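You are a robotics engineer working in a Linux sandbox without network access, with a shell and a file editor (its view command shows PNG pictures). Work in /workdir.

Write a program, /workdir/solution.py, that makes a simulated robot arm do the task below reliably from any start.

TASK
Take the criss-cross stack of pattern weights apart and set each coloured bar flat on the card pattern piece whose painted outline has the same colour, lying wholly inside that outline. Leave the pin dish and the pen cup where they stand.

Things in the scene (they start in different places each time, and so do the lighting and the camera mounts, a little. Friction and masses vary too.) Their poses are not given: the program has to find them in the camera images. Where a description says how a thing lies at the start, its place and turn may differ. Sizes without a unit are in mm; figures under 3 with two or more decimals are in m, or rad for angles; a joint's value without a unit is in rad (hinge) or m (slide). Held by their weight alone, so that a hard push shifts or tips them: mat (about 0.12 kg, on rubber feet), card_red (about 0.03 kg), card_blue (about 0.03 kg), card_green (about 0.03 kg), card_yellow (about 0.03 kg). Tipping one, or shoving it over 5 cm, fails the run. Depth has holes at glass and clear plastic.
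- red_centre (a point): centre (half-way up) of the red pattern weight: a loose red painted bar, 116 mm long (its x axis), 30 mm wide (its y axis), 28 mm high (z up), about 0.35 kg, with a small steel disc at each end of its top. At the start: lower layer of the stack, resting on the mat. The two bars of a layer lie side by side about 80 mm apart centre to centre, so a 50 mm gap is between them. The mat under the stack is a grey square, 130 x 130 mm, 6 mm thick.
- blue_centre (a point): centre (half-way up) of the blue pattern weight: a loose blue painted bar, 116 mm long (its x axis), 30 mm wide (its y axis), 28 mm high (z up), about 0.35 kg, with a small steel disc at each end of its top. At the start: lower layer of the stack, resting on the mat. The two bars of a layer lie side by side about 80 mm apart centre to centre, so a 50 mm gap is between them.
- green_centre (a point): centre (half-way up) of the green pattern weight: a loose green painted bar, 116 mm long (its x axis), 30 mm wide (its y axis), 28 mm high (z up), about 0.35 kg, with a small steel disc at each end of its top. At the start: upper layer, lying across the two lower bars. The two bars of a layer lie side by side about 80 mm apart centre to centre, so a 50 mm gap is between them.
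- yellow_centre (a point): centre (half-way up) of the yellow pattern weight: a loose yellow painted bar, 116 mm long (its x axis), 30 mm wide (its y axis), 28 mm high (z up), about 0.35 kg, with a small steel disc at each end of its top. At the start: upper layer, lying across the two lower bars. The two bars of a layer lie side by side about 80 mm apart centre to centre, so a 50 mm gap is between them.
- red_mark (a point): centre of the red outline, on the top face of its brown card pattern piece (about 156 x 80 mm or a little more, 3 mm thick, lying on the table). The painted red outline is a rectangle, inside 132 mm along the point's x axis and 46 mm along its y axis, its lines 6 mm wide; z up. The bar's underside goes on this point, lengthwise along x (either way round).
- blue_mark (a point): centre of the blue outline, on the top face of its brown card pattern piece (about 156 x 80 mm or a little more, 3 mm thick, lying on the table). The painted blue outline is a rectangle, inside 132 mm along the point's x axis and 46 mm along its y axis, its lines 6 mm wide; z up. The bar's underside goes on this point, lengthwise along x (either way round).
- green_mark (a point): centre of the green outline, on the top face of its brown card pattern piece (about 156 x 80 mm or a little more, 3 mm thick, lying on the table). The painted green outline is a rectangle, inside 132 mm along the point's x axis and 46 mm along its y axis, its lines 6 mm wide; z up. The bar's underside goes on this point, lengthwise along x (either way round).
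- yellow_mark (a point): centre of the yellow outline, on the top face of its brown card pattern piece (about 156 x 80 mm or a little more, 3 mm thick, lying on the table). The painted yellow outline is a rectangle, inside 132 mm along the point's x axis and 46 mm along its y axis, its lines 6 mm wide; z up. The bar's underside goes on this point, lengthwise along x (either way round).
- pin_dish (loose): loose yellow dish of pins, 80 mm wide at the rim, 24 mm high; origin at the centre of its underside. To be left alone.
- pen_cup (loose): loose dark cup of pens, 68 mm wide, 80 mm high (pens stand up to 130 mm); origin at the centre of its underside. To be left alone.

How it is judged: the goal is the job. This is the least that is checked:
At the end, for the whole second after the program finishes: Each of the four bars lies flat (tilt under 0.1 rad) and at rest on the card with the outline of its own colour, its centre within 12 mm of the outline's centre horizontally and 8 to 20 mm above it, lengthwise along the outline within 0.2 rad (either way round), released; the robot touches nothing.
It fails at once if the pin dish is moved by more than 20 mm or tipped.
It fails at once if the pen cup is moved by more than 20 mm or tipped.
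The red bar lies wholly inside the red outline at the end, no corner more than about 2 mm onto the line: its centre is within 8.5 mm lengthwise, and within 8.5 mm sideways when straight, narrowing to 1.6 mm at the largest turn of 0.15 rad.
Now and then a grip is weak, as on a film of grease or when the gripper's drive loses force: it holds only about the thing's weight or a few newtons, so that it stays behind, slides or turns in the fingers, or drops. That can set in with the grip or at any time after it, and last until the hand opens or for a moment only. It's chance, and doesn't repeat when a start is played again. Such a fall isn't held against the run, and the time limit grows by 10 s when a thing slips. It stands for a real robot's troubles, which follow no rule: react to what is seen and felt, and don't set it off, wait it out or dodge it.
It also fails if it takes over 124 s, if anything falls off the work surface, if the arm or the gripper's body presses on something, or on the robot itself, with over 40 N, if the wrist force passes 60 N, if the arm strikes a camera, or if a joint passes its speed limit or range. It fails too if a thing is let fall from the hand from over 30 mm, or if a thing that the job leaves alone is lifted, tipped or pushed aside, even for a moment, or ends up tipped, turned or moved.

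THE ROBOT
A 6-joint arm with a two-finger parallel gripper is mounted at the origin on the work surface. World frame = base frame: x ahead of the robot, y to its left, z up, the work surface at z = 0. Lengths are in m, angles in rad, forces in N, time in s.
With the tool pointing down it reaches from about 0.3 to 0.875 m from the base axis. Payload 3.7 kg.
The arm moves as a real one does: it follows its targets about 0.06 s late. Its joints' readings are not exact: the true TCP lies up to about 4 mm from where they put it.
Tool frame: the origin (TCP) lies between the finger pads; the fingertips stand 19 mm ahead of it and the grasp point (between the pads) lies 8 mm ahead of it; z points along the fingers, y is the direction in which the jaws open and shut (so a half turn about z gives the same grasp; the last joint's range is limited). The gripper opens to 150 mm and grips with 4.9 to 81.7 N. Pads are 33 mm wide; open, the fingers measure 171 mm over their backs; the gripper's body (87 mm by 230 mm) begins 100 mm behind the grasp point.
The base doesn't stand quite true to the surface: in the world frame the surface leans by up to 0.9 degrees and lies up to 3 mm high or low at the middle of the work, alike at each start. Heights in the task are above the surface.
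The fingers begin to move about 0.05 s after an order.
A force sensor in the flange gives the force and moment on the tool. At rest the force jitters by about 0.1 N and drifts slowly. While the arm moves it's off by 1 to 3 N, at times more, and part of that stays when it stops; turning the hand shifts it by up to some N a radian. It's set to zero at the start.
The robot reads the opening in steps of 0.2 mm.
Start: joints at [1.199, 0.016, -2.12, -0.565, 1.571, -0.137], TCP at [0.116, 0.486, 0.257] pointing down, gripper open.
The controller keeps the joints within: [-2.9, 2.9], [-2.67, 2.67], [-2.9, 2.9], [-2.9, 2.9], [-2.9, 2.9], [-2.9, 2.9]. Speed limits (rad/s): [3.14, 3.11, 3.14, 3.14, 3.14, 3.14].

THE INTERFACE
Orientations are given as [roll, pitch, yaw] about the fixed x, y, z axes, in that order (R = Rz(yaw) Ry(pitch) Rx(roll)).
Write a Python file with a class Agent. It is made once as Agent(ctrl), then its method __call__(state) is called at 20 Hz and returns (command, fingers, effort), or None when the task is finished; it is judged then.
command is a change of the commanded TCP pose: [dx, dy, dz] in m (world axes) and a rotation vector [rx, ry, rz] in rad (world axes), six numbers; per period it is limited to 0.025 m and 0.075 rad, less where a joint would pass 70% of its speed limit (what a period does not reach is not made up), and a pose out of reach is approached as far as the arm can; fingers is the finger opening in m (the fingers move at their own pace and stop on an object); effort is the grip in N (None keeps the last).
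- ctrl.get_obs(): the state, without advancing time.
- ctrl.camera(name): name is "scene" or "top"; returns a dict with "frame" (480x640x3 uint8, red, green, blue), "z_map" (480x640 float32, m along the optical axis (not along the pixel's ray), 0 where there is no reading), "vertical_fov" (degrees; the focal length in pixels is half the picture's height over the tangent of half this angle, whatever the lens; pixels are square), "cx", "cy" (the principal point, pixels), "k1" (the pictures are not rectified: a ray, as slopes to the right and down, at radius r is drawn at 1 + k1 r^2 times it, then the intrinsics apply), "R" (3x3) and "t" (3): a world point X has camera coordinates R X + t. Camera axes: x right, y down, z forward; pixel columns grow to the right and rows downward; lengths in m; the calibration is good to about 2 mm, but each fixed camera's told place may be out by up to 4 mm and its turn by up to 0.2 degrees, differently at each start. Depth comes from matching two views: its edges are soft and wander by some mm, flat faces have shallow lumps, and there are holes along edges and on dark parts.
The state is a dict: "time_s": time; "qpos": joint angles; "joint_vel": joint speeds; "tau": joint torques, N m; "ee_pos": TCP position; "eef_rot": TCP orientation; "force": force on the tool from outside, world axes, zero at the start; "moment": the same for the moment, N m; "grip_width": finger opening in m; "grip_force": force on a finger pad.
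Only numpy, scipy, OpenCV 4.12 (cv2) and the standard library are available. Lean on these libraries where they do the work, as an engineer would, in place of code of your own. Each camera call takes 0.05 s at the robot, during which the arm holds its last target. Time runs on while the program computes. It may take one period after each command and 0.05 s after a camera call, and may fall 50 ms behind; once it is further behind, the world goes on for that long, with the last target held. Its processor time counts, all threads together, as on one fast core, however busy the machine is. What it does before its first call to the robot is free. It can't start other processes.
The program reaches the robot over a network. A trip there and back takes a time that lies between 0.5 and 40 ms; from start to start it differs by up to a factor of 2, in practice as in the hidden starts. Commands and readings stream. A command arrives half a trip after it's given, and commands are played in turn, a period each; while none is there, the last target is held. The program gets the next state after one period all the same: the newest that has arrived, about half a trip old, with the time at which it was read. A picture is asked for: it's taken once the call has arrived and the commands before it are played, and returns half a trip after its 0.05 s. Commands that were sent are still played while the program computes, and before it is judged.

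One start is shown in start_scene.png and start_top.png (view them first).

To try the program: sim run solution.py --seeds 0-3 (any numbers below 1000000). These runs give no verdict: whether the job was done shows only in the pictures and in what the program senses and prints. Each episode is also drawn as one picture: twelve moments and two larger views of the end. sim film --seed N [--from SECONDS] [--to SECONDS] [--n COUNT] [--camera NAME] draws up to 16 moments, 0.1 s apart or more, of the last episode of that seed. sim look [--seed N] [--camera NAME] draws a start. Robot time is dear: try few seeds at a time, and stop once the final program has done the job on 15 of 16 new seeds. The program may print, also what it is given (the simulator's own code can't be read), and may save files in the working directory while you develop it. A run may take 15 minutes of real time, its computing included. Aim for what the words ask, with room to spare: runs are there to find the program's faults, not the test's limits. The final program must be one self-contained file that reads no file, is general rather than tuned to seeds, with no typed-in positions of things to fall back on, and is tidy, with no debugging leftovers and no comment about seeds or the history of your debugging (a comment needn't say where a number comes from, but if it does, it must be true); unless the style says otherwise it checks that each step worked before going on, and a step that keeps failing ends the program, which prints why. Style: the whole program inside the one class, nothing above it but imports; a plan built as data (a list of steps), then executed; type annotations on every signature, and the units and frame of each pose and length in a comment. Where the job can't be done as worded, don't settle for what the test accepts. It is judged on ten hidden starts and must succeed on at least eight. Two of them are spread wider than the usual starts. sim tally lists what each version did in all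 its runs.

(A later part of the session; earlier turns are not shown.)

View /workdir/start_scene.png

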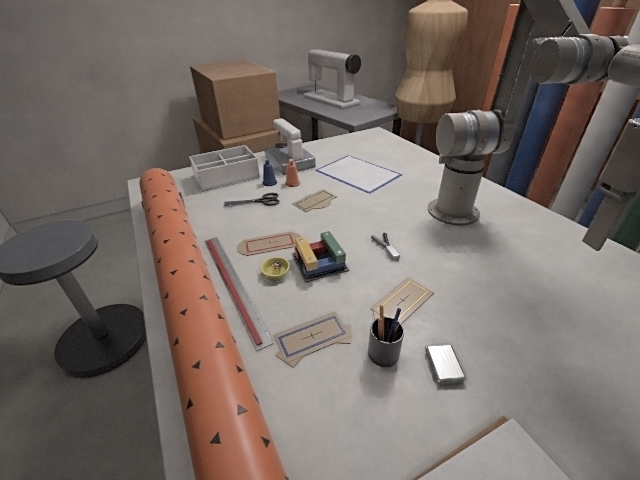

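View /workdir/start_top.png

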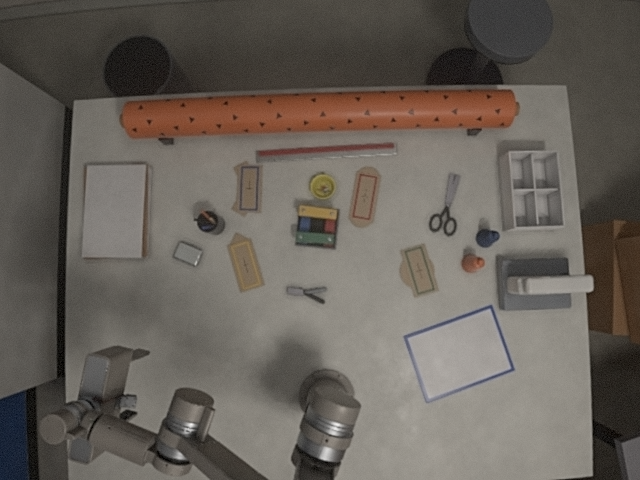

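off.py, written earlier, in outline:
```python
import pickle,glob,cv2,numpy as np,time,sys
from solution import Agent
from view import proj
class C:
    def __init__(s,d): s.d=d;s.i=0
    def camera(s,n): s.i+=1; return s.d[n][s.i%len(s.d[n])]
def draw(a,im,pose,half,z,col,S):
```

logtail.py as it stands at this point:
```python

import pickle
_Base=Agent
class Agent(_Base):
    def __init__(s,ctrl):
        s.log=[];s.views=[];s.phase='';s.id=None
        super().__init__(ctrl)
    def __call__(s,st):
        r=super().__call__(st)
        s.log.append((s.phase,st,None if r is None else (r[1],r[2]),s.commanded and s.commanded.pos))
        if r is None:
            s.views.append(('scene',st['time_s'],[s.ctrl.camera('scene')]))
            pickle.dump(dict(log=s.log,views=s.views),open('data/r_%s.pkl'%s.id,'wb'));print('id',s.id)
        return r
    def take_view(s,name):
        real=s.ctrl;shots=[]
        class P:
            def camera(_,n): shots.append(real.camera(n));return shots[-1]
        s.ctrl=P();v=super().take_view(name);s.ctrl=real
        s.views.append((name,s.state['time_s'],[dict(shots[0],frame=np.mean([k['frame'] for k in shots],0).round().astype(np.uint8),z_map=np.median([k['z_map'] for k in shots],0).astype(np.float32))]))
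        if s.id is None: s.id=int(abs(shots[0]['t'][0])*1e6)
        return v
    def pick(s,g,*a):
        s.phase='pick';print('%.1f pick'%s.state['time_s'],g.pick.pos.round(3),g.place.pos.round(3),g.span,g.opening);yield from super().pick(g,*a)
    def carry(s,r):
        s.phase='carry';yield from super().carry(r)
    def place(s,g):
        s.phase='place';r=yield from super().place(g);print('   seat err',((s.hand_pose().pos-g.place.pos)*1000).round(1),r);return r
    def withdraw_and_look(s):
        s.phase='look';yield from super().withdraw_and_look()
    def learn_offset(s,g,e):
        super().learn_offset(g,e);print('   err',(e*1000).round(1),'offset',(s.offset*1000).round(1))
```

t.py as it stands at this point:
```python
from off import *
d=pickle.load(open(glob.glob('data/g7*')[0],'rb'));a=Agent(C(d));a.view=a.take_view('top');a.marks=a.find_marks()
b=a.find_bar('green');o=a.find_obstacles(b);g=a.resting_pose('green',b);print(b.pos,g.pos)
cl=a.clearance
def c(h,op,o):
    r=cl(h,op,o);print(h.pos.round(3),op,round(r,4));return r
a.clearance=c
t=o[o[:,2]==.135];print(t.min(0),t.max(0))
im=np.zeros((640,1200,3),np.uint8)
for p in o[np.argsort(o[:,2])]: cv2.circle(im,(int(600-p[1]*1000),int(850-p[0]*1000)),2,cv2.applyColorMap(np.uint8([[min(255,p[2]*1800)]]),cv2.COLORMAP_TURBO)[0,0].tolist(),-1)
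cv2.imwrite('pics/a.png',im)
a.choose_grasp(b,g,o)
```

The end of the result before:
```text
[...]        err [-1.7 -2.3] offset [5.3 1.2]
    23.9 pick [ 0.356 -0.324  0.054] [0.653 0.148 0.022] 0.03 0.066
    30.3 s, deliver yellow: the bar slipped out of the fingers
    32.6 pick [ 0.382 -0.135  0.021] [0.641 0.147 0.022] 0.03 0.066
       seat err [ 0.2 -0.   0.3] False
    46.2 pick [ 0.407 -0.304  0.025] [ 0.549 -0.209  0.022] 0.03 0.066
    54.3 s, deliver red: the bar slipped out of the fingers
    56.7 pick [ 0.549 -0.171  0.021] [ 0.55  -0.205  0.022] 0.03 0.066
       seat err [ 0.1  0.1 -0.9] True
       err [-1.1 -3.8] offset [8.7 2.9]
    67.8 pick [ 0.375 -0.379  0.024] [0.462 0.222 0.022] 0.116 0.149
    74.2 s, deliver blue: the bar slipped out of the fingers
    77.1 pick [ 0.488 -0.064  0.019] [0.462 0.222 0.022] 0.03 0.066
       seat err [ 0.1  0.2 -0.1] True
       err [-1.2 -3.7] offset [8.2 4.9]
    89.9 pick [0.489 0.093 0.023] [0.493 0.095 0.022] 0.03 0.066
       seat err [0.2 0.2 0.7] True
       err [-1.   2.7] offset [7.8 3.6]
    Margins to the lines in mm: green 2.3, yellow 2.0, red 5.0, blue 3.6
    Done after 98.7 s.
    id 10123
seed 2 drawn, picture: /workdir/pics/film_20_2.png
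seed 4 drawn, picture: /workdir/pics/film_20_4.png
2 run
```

```bash
cd /workdir; cat > t4.py <<'E'
from off import *
rows=[]
for i in sys.argv[1:]:
    d=pickle.load(open('data/r_%s.pkl'%i,'rb'));tops=[v for v in d['views'] if v[0]=='top']
    t=[]
    for v in tops:
        im=cv2.resize(v[2][0]['frame'][140:320,200:470],None,fx=1.7,fy=1.7,interpolation=cv2.INTER_CUBIC);im=np.clip(im*1.4,0,255).astype(np.uint8);cv2.putText(im,'%.0f'%v[1],(5,20),0,.7,(0,0,255),2);t.append(im)
    t=t[1:13];t+=[t[0]*0]*(12-len(t));rows+=[np.hstack(t[k:k+4]) for k in(0,4,8)]
    last=None
    for ph,s,c,p in d['log']:
        if ph=='carry' and last!='carry': print(round(s['time_s'],1),round(s['grip_width']*1000,1),end='; ')
        last=ph
    print()
cv2.imwrite('pics/a.png',np.vstack(rows)[...,::-1])
E
python3 t4.py 30153 10123
```

View /workdir/pics/a.png

```text
7.1 29.9; 16.7 28.0; 27.4 29.9; 37.3 28.0; 47.7 29.9; 57.4 115.9; 68.6 116.1; 78.8 29.9; 89.8 29.9; 99.1 115.9; 
7.8 29.9; 17.6 28.0; 28.4 29.9; 38.1 28.0; 52.5 29.9; 62.1 28.0; 71.7 116.1; 82.5 28.0; 93.7 28.0;
```

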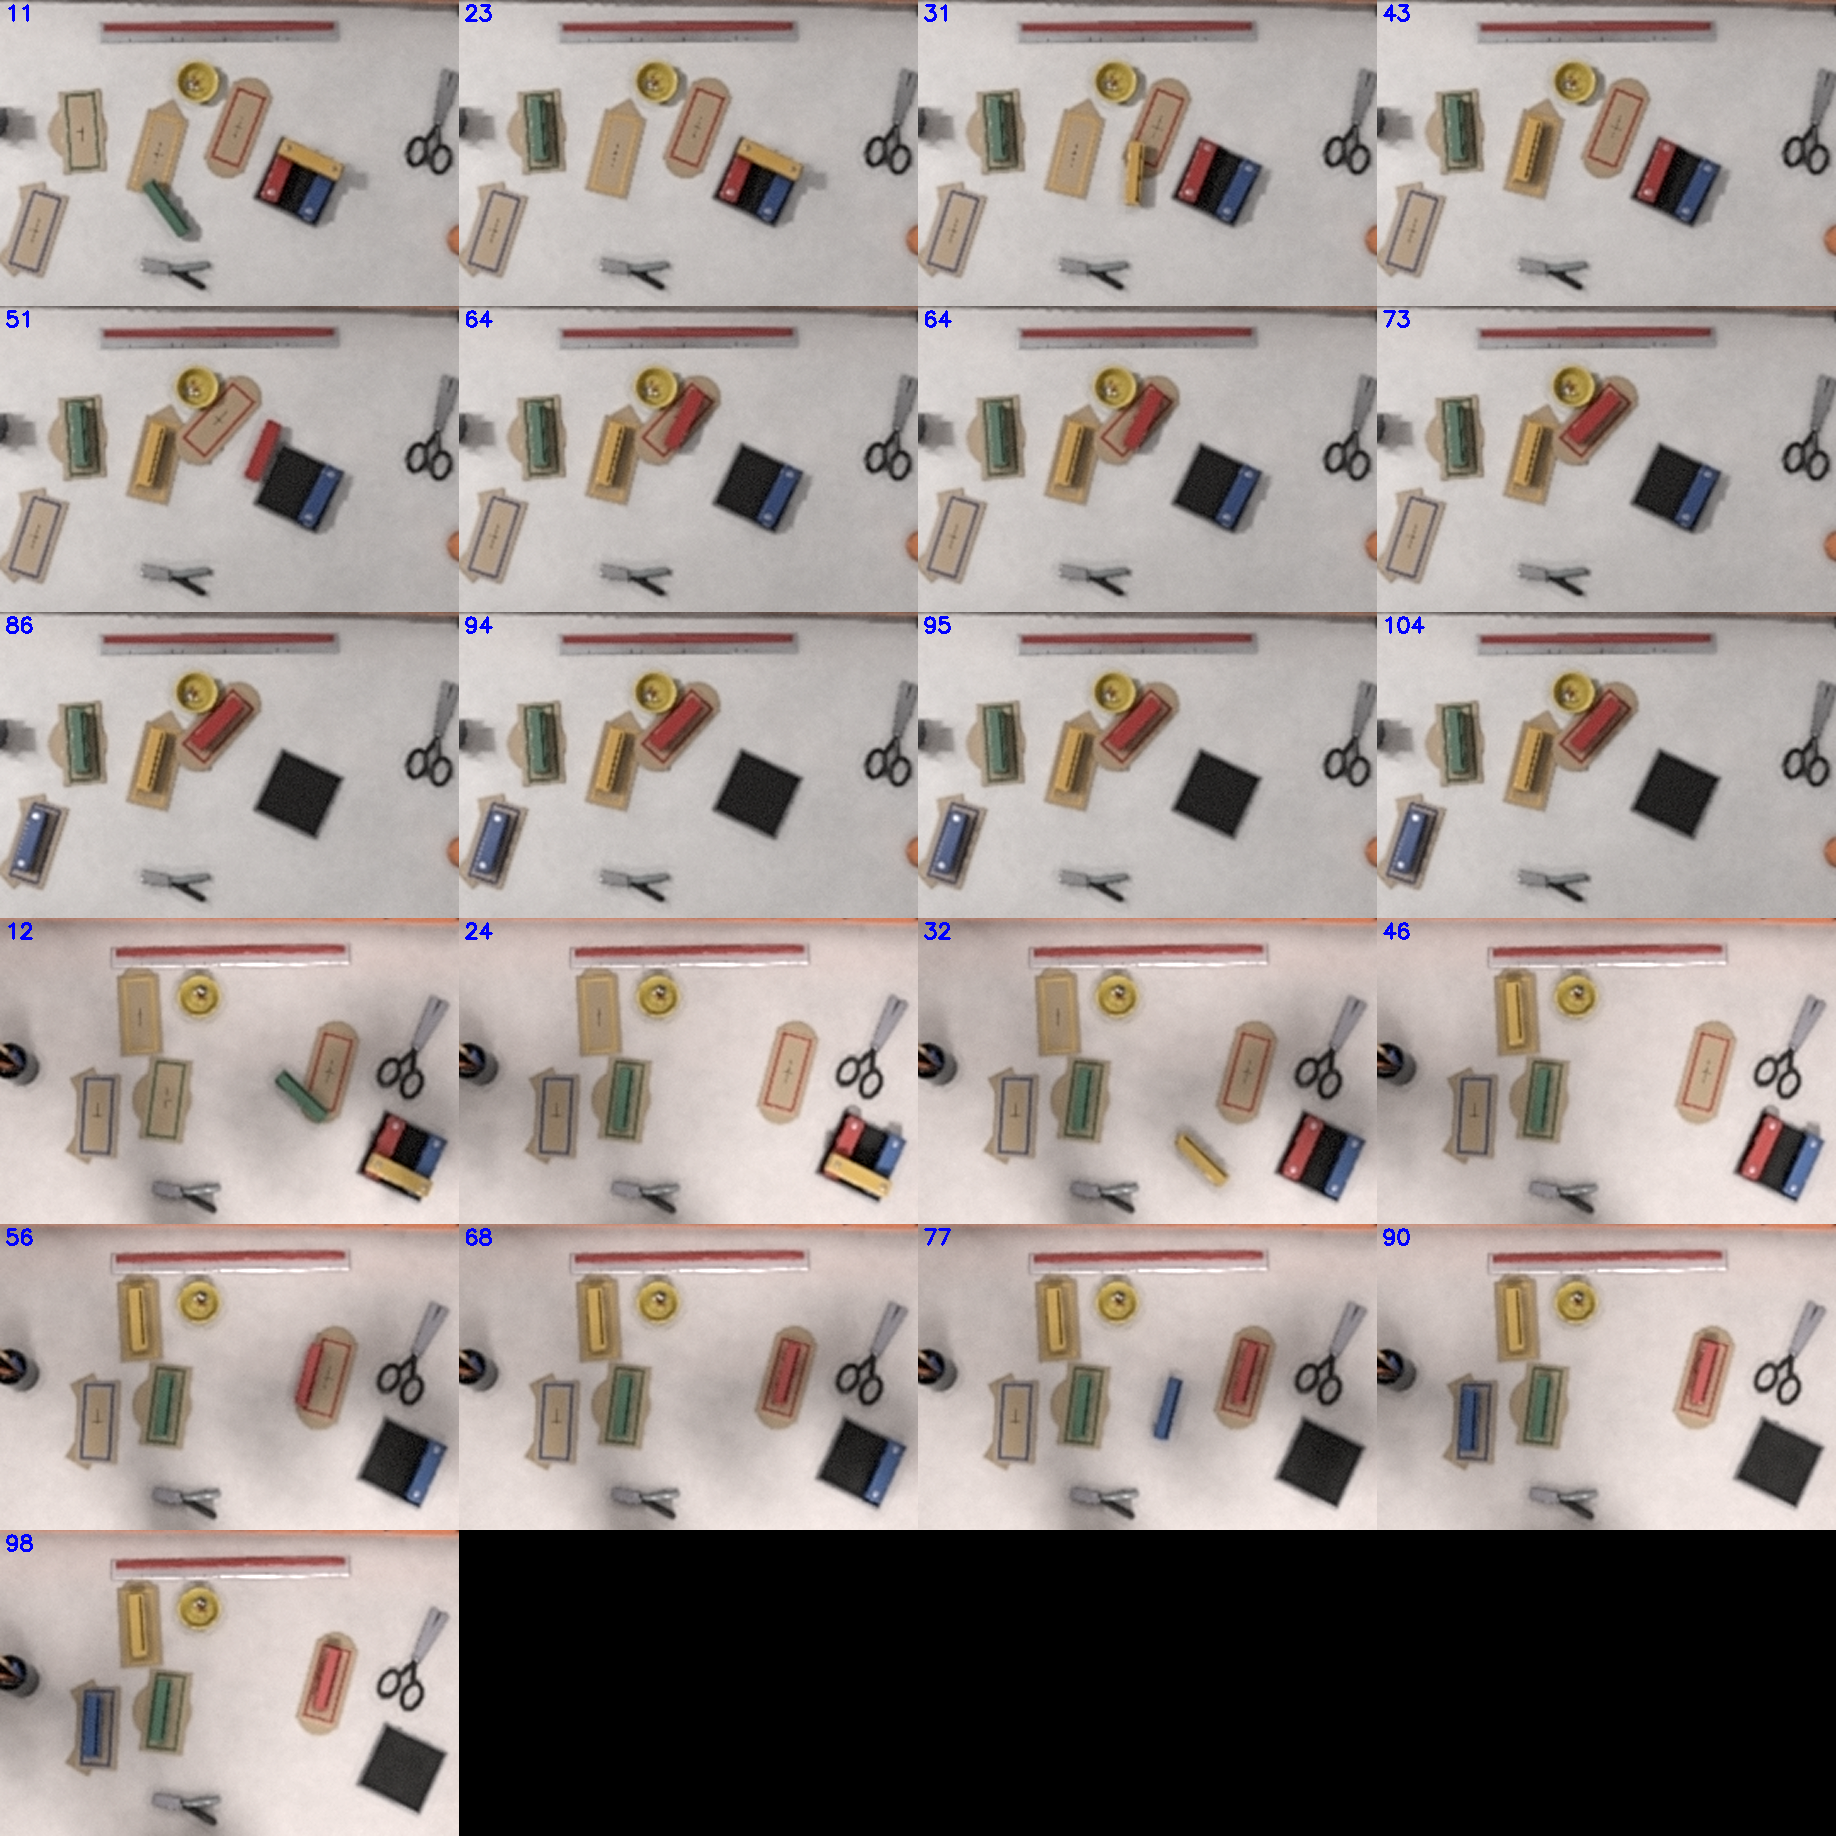

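```bash
cd /workdir; cat > t5.py <<'E'
from off import *
from scipy.spatial.transform import Rotation as Ro
rows=[]
for fn in sorted(glob.glob('data/r_*.pkl')):
    d=pickle.load(open(fn,'rb'));top=[v[2] for v in d['views'] if v[0]=='top'][-1];sc=d['views'][-1][2]
    a=Agent(C({'top':top,'scene':sc}));a.view=a.take_view('top');sv=a.take_view('scene');t=[]
    for c in a.COLOURS:
        b=a.find_bar(c)
        for v in(a.view,sv):
            u,w=proj(v.camera,b.pos).astype(int)
            t.append(cv2.resize(np.clip(v.rgb[w-26:w+26,u-26:u+26]*220,0,255).astype(np.uint8),(234,234),interpolation=cv2.INTER_CUBIC))
    rows.append(np.hstack(t));print(fn)
cv2.imwrite('pics/a.png',np.vstack(rows)[...,::-1])
E
python3 t5.py
```

View /workdir/pics/a.png

```text
data/r_10123.pkl
data/r_12298.pkl
data/r_12532.pkl
data/r_19681.pkl
data/r_230.pkl
data/r_30153.pkl
data/r_30744.pkl
```

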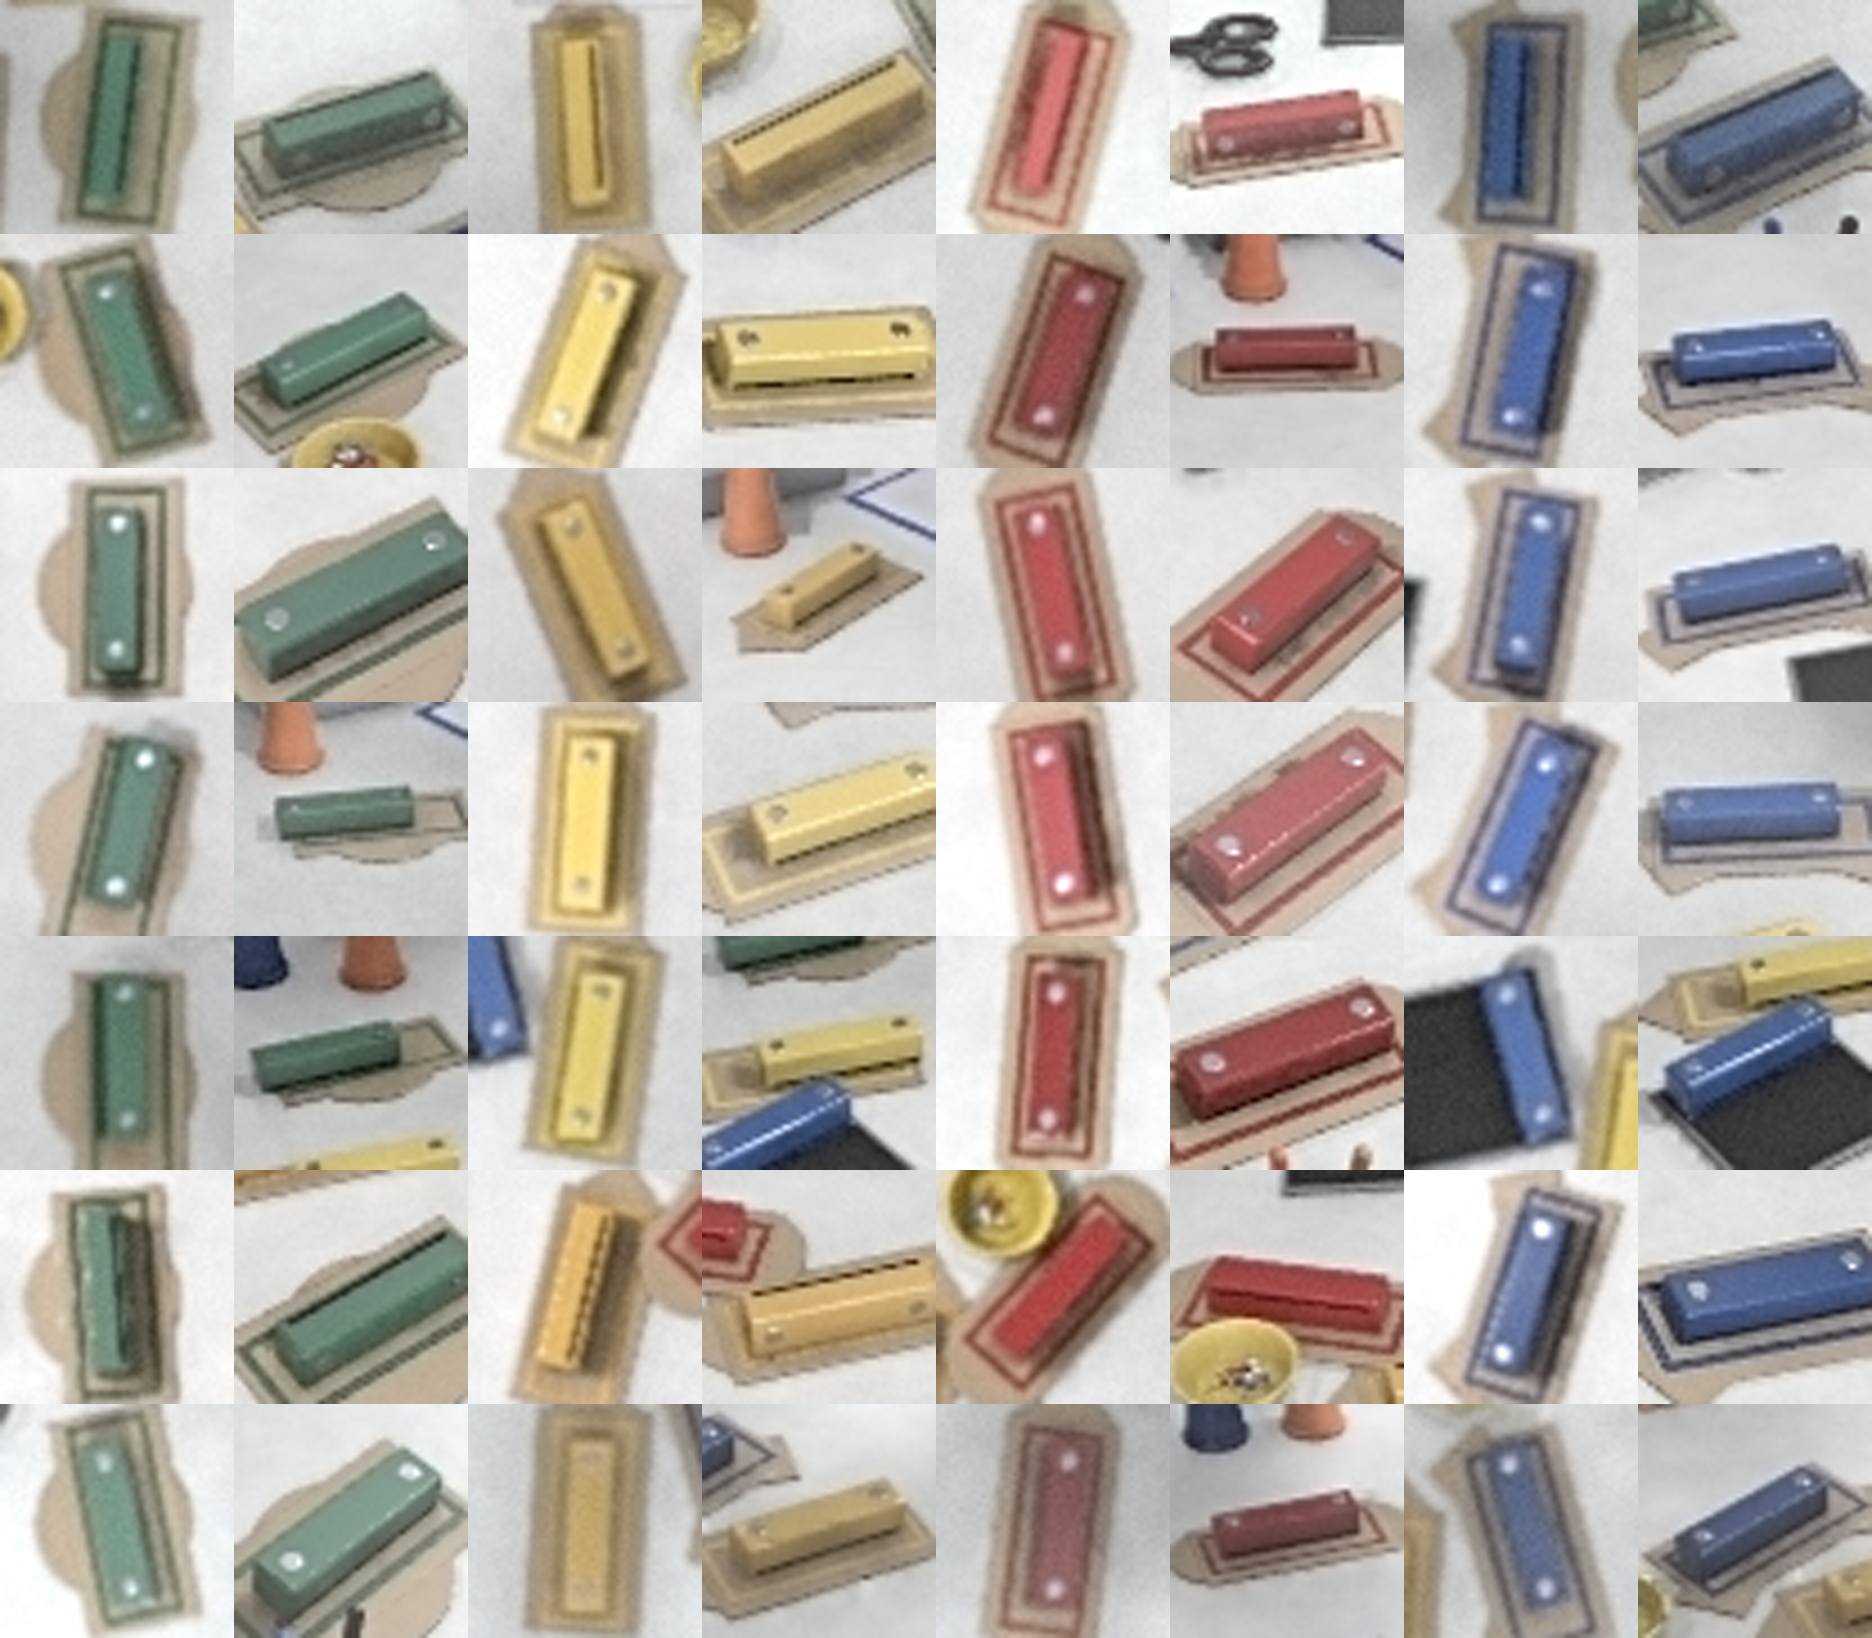

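```bash
cd /workdir; cat > t6.py <<'E'
from off import *
import collections
res=collections.defaultdict(list)
def go(a,tag):
    for c in a.COLOURS:
        try:b=a.find_bar(c)
        except Exception: continue
        P=a.disc_probes()[0].reshape(2,16,3)
        ref=P*1;ref[...,0]-=np.sign(P[...,0])*0.016
        f=lambda p:a.sample(a.view.rgb,b.pos+p@b.rot.as_matrix().T)
        D,R=f(P),f(ref)
        sat=lambda x:np.log(x.max(-1)/x.min(-1)).mean(1)
        s=1-sat(D)/sat(R)
        dev=np.linalg.norm(np.log(D/R.mean(1,keepdims=True)),axis=-1).mean(1)
        lin=lambda x:np.ptp(x,axis=-1).mean(1)
        res[tag,c].append((s.mean(),dev.min(),dev.mean(),(1-lin(D)/lin(R)).mean()))
for fn in sorted(glob.glob('data/[rg]*.pkl')):
    d=pickle.load(open(fn,'rb'))
    for top in ([v[2] for v in d['views'] if v[0]=='top'] if 'views' in d else [d['top']]):
        a=Agent(C({'top':top}));a.view=a.take_view('top');go(a,fn)
for c in a.COLOURS:
  for k,v in res.items():
    if k[1]==c and (c=='yellow' or 'r_' in k[0]): print(c,k[0][5:12],' '.join('%.2f/%.2f/%.2f'%(x[0],x[1],x[3]) for x in v[:11]))
E
python3 t6.py
```

```text
green r_10123 0.51/0.52/0.32 0.04/0.06/-0.00 0.04/0.07/0.06 0.01/0.20/0.05 0.07/0.09/0.12 -0.03/0.18/0.01 0.02/0.20/0.04 -0.01/0.18/0.05 0.04/0.06/0.05 0.00/0.13/0.01
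green r_12298 0.57/0.52/0.42 0.59/0.59/0.41 0.55/0.45/0.40 0.60/0.56/0.43 0.57/0.49/0.40
green r_12532 0.60/0.75/0.35 0.60/0.80/0.34 0.60/0.84/0.34 0.60/0.80/0.34 0.61/0.88/0.34 0.60/0.82/0.35 0.61/0.81/0.35
green r_19681 0.58/0.82/0.33 0.59/1.02/0.27 0.58/0.99/0.26 0.57/0.96/0.26 0.59/1.02/0.26
green r_230.p 0.50/0.56/0.33 0.50/0.62/0.29 0.50/0.61/0.30 0.49/0.56/0.29 0.51/0.62/0.29
green r_30153 0.62/0.77/0.42 0.04/0.25/0.05 -0.12/0.42/0.07 -0.05/0.37/0.10 -0.07/0.41/0.09 -0.03/0.38/0.10 -0.08/0.39/0.06 -0.02/0.26/0.01 -0.07/0.42/0.09 -0.07/0.36/0.06 -0.05/0.39/0.08
green r_30744 0.58/0.65/0.40 0.56/0.65/0.37 0.57/0.58/0.39 0.55/0.57/0.38 0.53/0.58/0.35 0.54/0.58/0.37 0.54/0.55/0.37 0.55/0.56/0.39
yellow g0_1968 0.38/0.29/0.39
yellow g1_3015 0.28/0.25/0.33
yellow g2_6502 0.46/0.24/0.41
yellow g3_230. 0.23/0.27/0.32
yellow g4_1229 0.16/0.45/0.35
yellow g5_1012 0.43/0.21/0.40
yellow g6_3074 0.40/0.19/0.35
yellow g7_1253 0.46/0.28/0.40
yellow r_10123 0.43/0.21/0.40 0.40/0.24/0.32 0.43/0.21/0.40 -0.08/0.12/0.01 -0.05/0.07/-0.01 -0.06/0.06/-0.01 -0.03/0.08/-0.00 -0.05/0.07/-0.01 -0.04/0.06/-0.01 -0.04/0.05/-0.00
yellow r_12298 0.17/0.45/0.35 0.18/0.42/0.35 0.39/0.22/0.38 0.39/0.24/0.39 0.40/0.26/0.40
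yellow r_12532 0.46/0.30/0.40 0.46/0.28/0.40 0.46/0.28/0.40 0.46/0.28/0.40 0.31/0.22/0.35 0.34/0.24/0.36 0.30/0.23/0.34
yellow r_19681 0.38/0.29/0.39 0.37/0.29/0.38 0.39/0.26/0.39 0.30/0.26/0.37 0.27/0.24/0.35
yellow r_230.p 0.23/0.27/0.32 0.22/0.29/0.32 0.24/0.24/0.33 0.23/0.26/0.33 0.24/0.26/0.32
yellow r_30153 0.23/0.26/0.32 0.24/0.27/0.32 0.25/0.26/0.32 -0.04/0.26/0.03 -0.11/0.28/-0.02 -0.09/0.25/-0.03 -0.10/0.29/-0.02 -0.07/0.21/-0.03 -0.05/0.23/-0.03 -0.07/0.26/-0.03 -0.04/0.20/-0.03
yellow r_30744 0.40/0.19/0.35 0.40/0.20/0.35 0.39/0.20/0.33 0.41/0.23/0.35 0.37/0.16/0.33 0.36/0.16/0.32 0.36/0.17/0.32 0.37/0.18/0.33
red r_10123 0.60/0.80/0.41 0.61/0.89/0.43 -0.00/0.07/0.02 -0.06/0.20/-0.06 -0.08/0.23/-0.04 -0.01/0.19/-0.02 -0.01/0.18/-0.01
red r_12298 0.56/0.82/0.37 0.64/1.05/0.41 0.61/0.98/0.39
red r_12532 0.64/0.94/0.44 0.61/0.93/0.42 0.61/0.87/0.42
red r_19681 -0.19/0.05/0.09 0.66/1.04/0.45 0.67/1.07/0.46 0.64/0.87/0.44
red r_230.p 0.66/1.03/0.46 0.69/1.16/0.47 0.69/1.16/0.47
red r_30153 -0.17/0.13/0.12 0.62/0.99/0.42 0.63/1.00/0.43 -0.01/0.06/0.02 0.01/0.04/0.01 -0.01/0.04/0.00 -0.00/0.04/0.00 0.00/0.04/0.00 0.00/0.04/0.01 -0.00/0.04/0.00 0.00/0.02/0.01
red r_30744 -0.12/0.06/0.09 0.62/0.92/0.41 0.59/0.76/0.39 0.60/0.77/0.40 0.61/0.83/0.40 0.58/0.70/0.38 0.57/0.73/0.37
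blue r_10123 0.54/0.71/0.30 0.53/0.74/0.29 0.54/0.69/0.31 0.54/0.74/0.29 0.02/0.07/0.03 0.03/0.26/0.05 -0.01/0.21/0.06
blue r_12298 0.57/0.81/0.33 0.57/0.82/0.33 0.55/0.72/0.33
blue r_12532 0.58/0.83/0.34 0.57/0.80/0.33 0.56/0.75/0.32
blue r_19681 0.53/0.78/0.28 0.53/0.76/0.29 0.55/0.78/0.31
blue r_230.p 0.52/0.73/0.30 0.51/0.73/0.29 0.52/0.70/0.31
blue r_30153 0.60/0.91/0.35 0.59/0.89/0.34 0.60/0.90/0.35 0.60/0.94/0.36 0.61/0.96/0.36 0.60/0.92/0.35 0.65/1.06/0.35 0.64/1.05/0.34 0.65/1.04/0.35 0.64/1.08/0.33
blue r_30744 0.56/0.79/0.31 0.56/0.76/0.31 0.57/0.87/0.30 0.56/0.83/0.30 0.57/0.83/0.30 0.57/0.83/0.30
```

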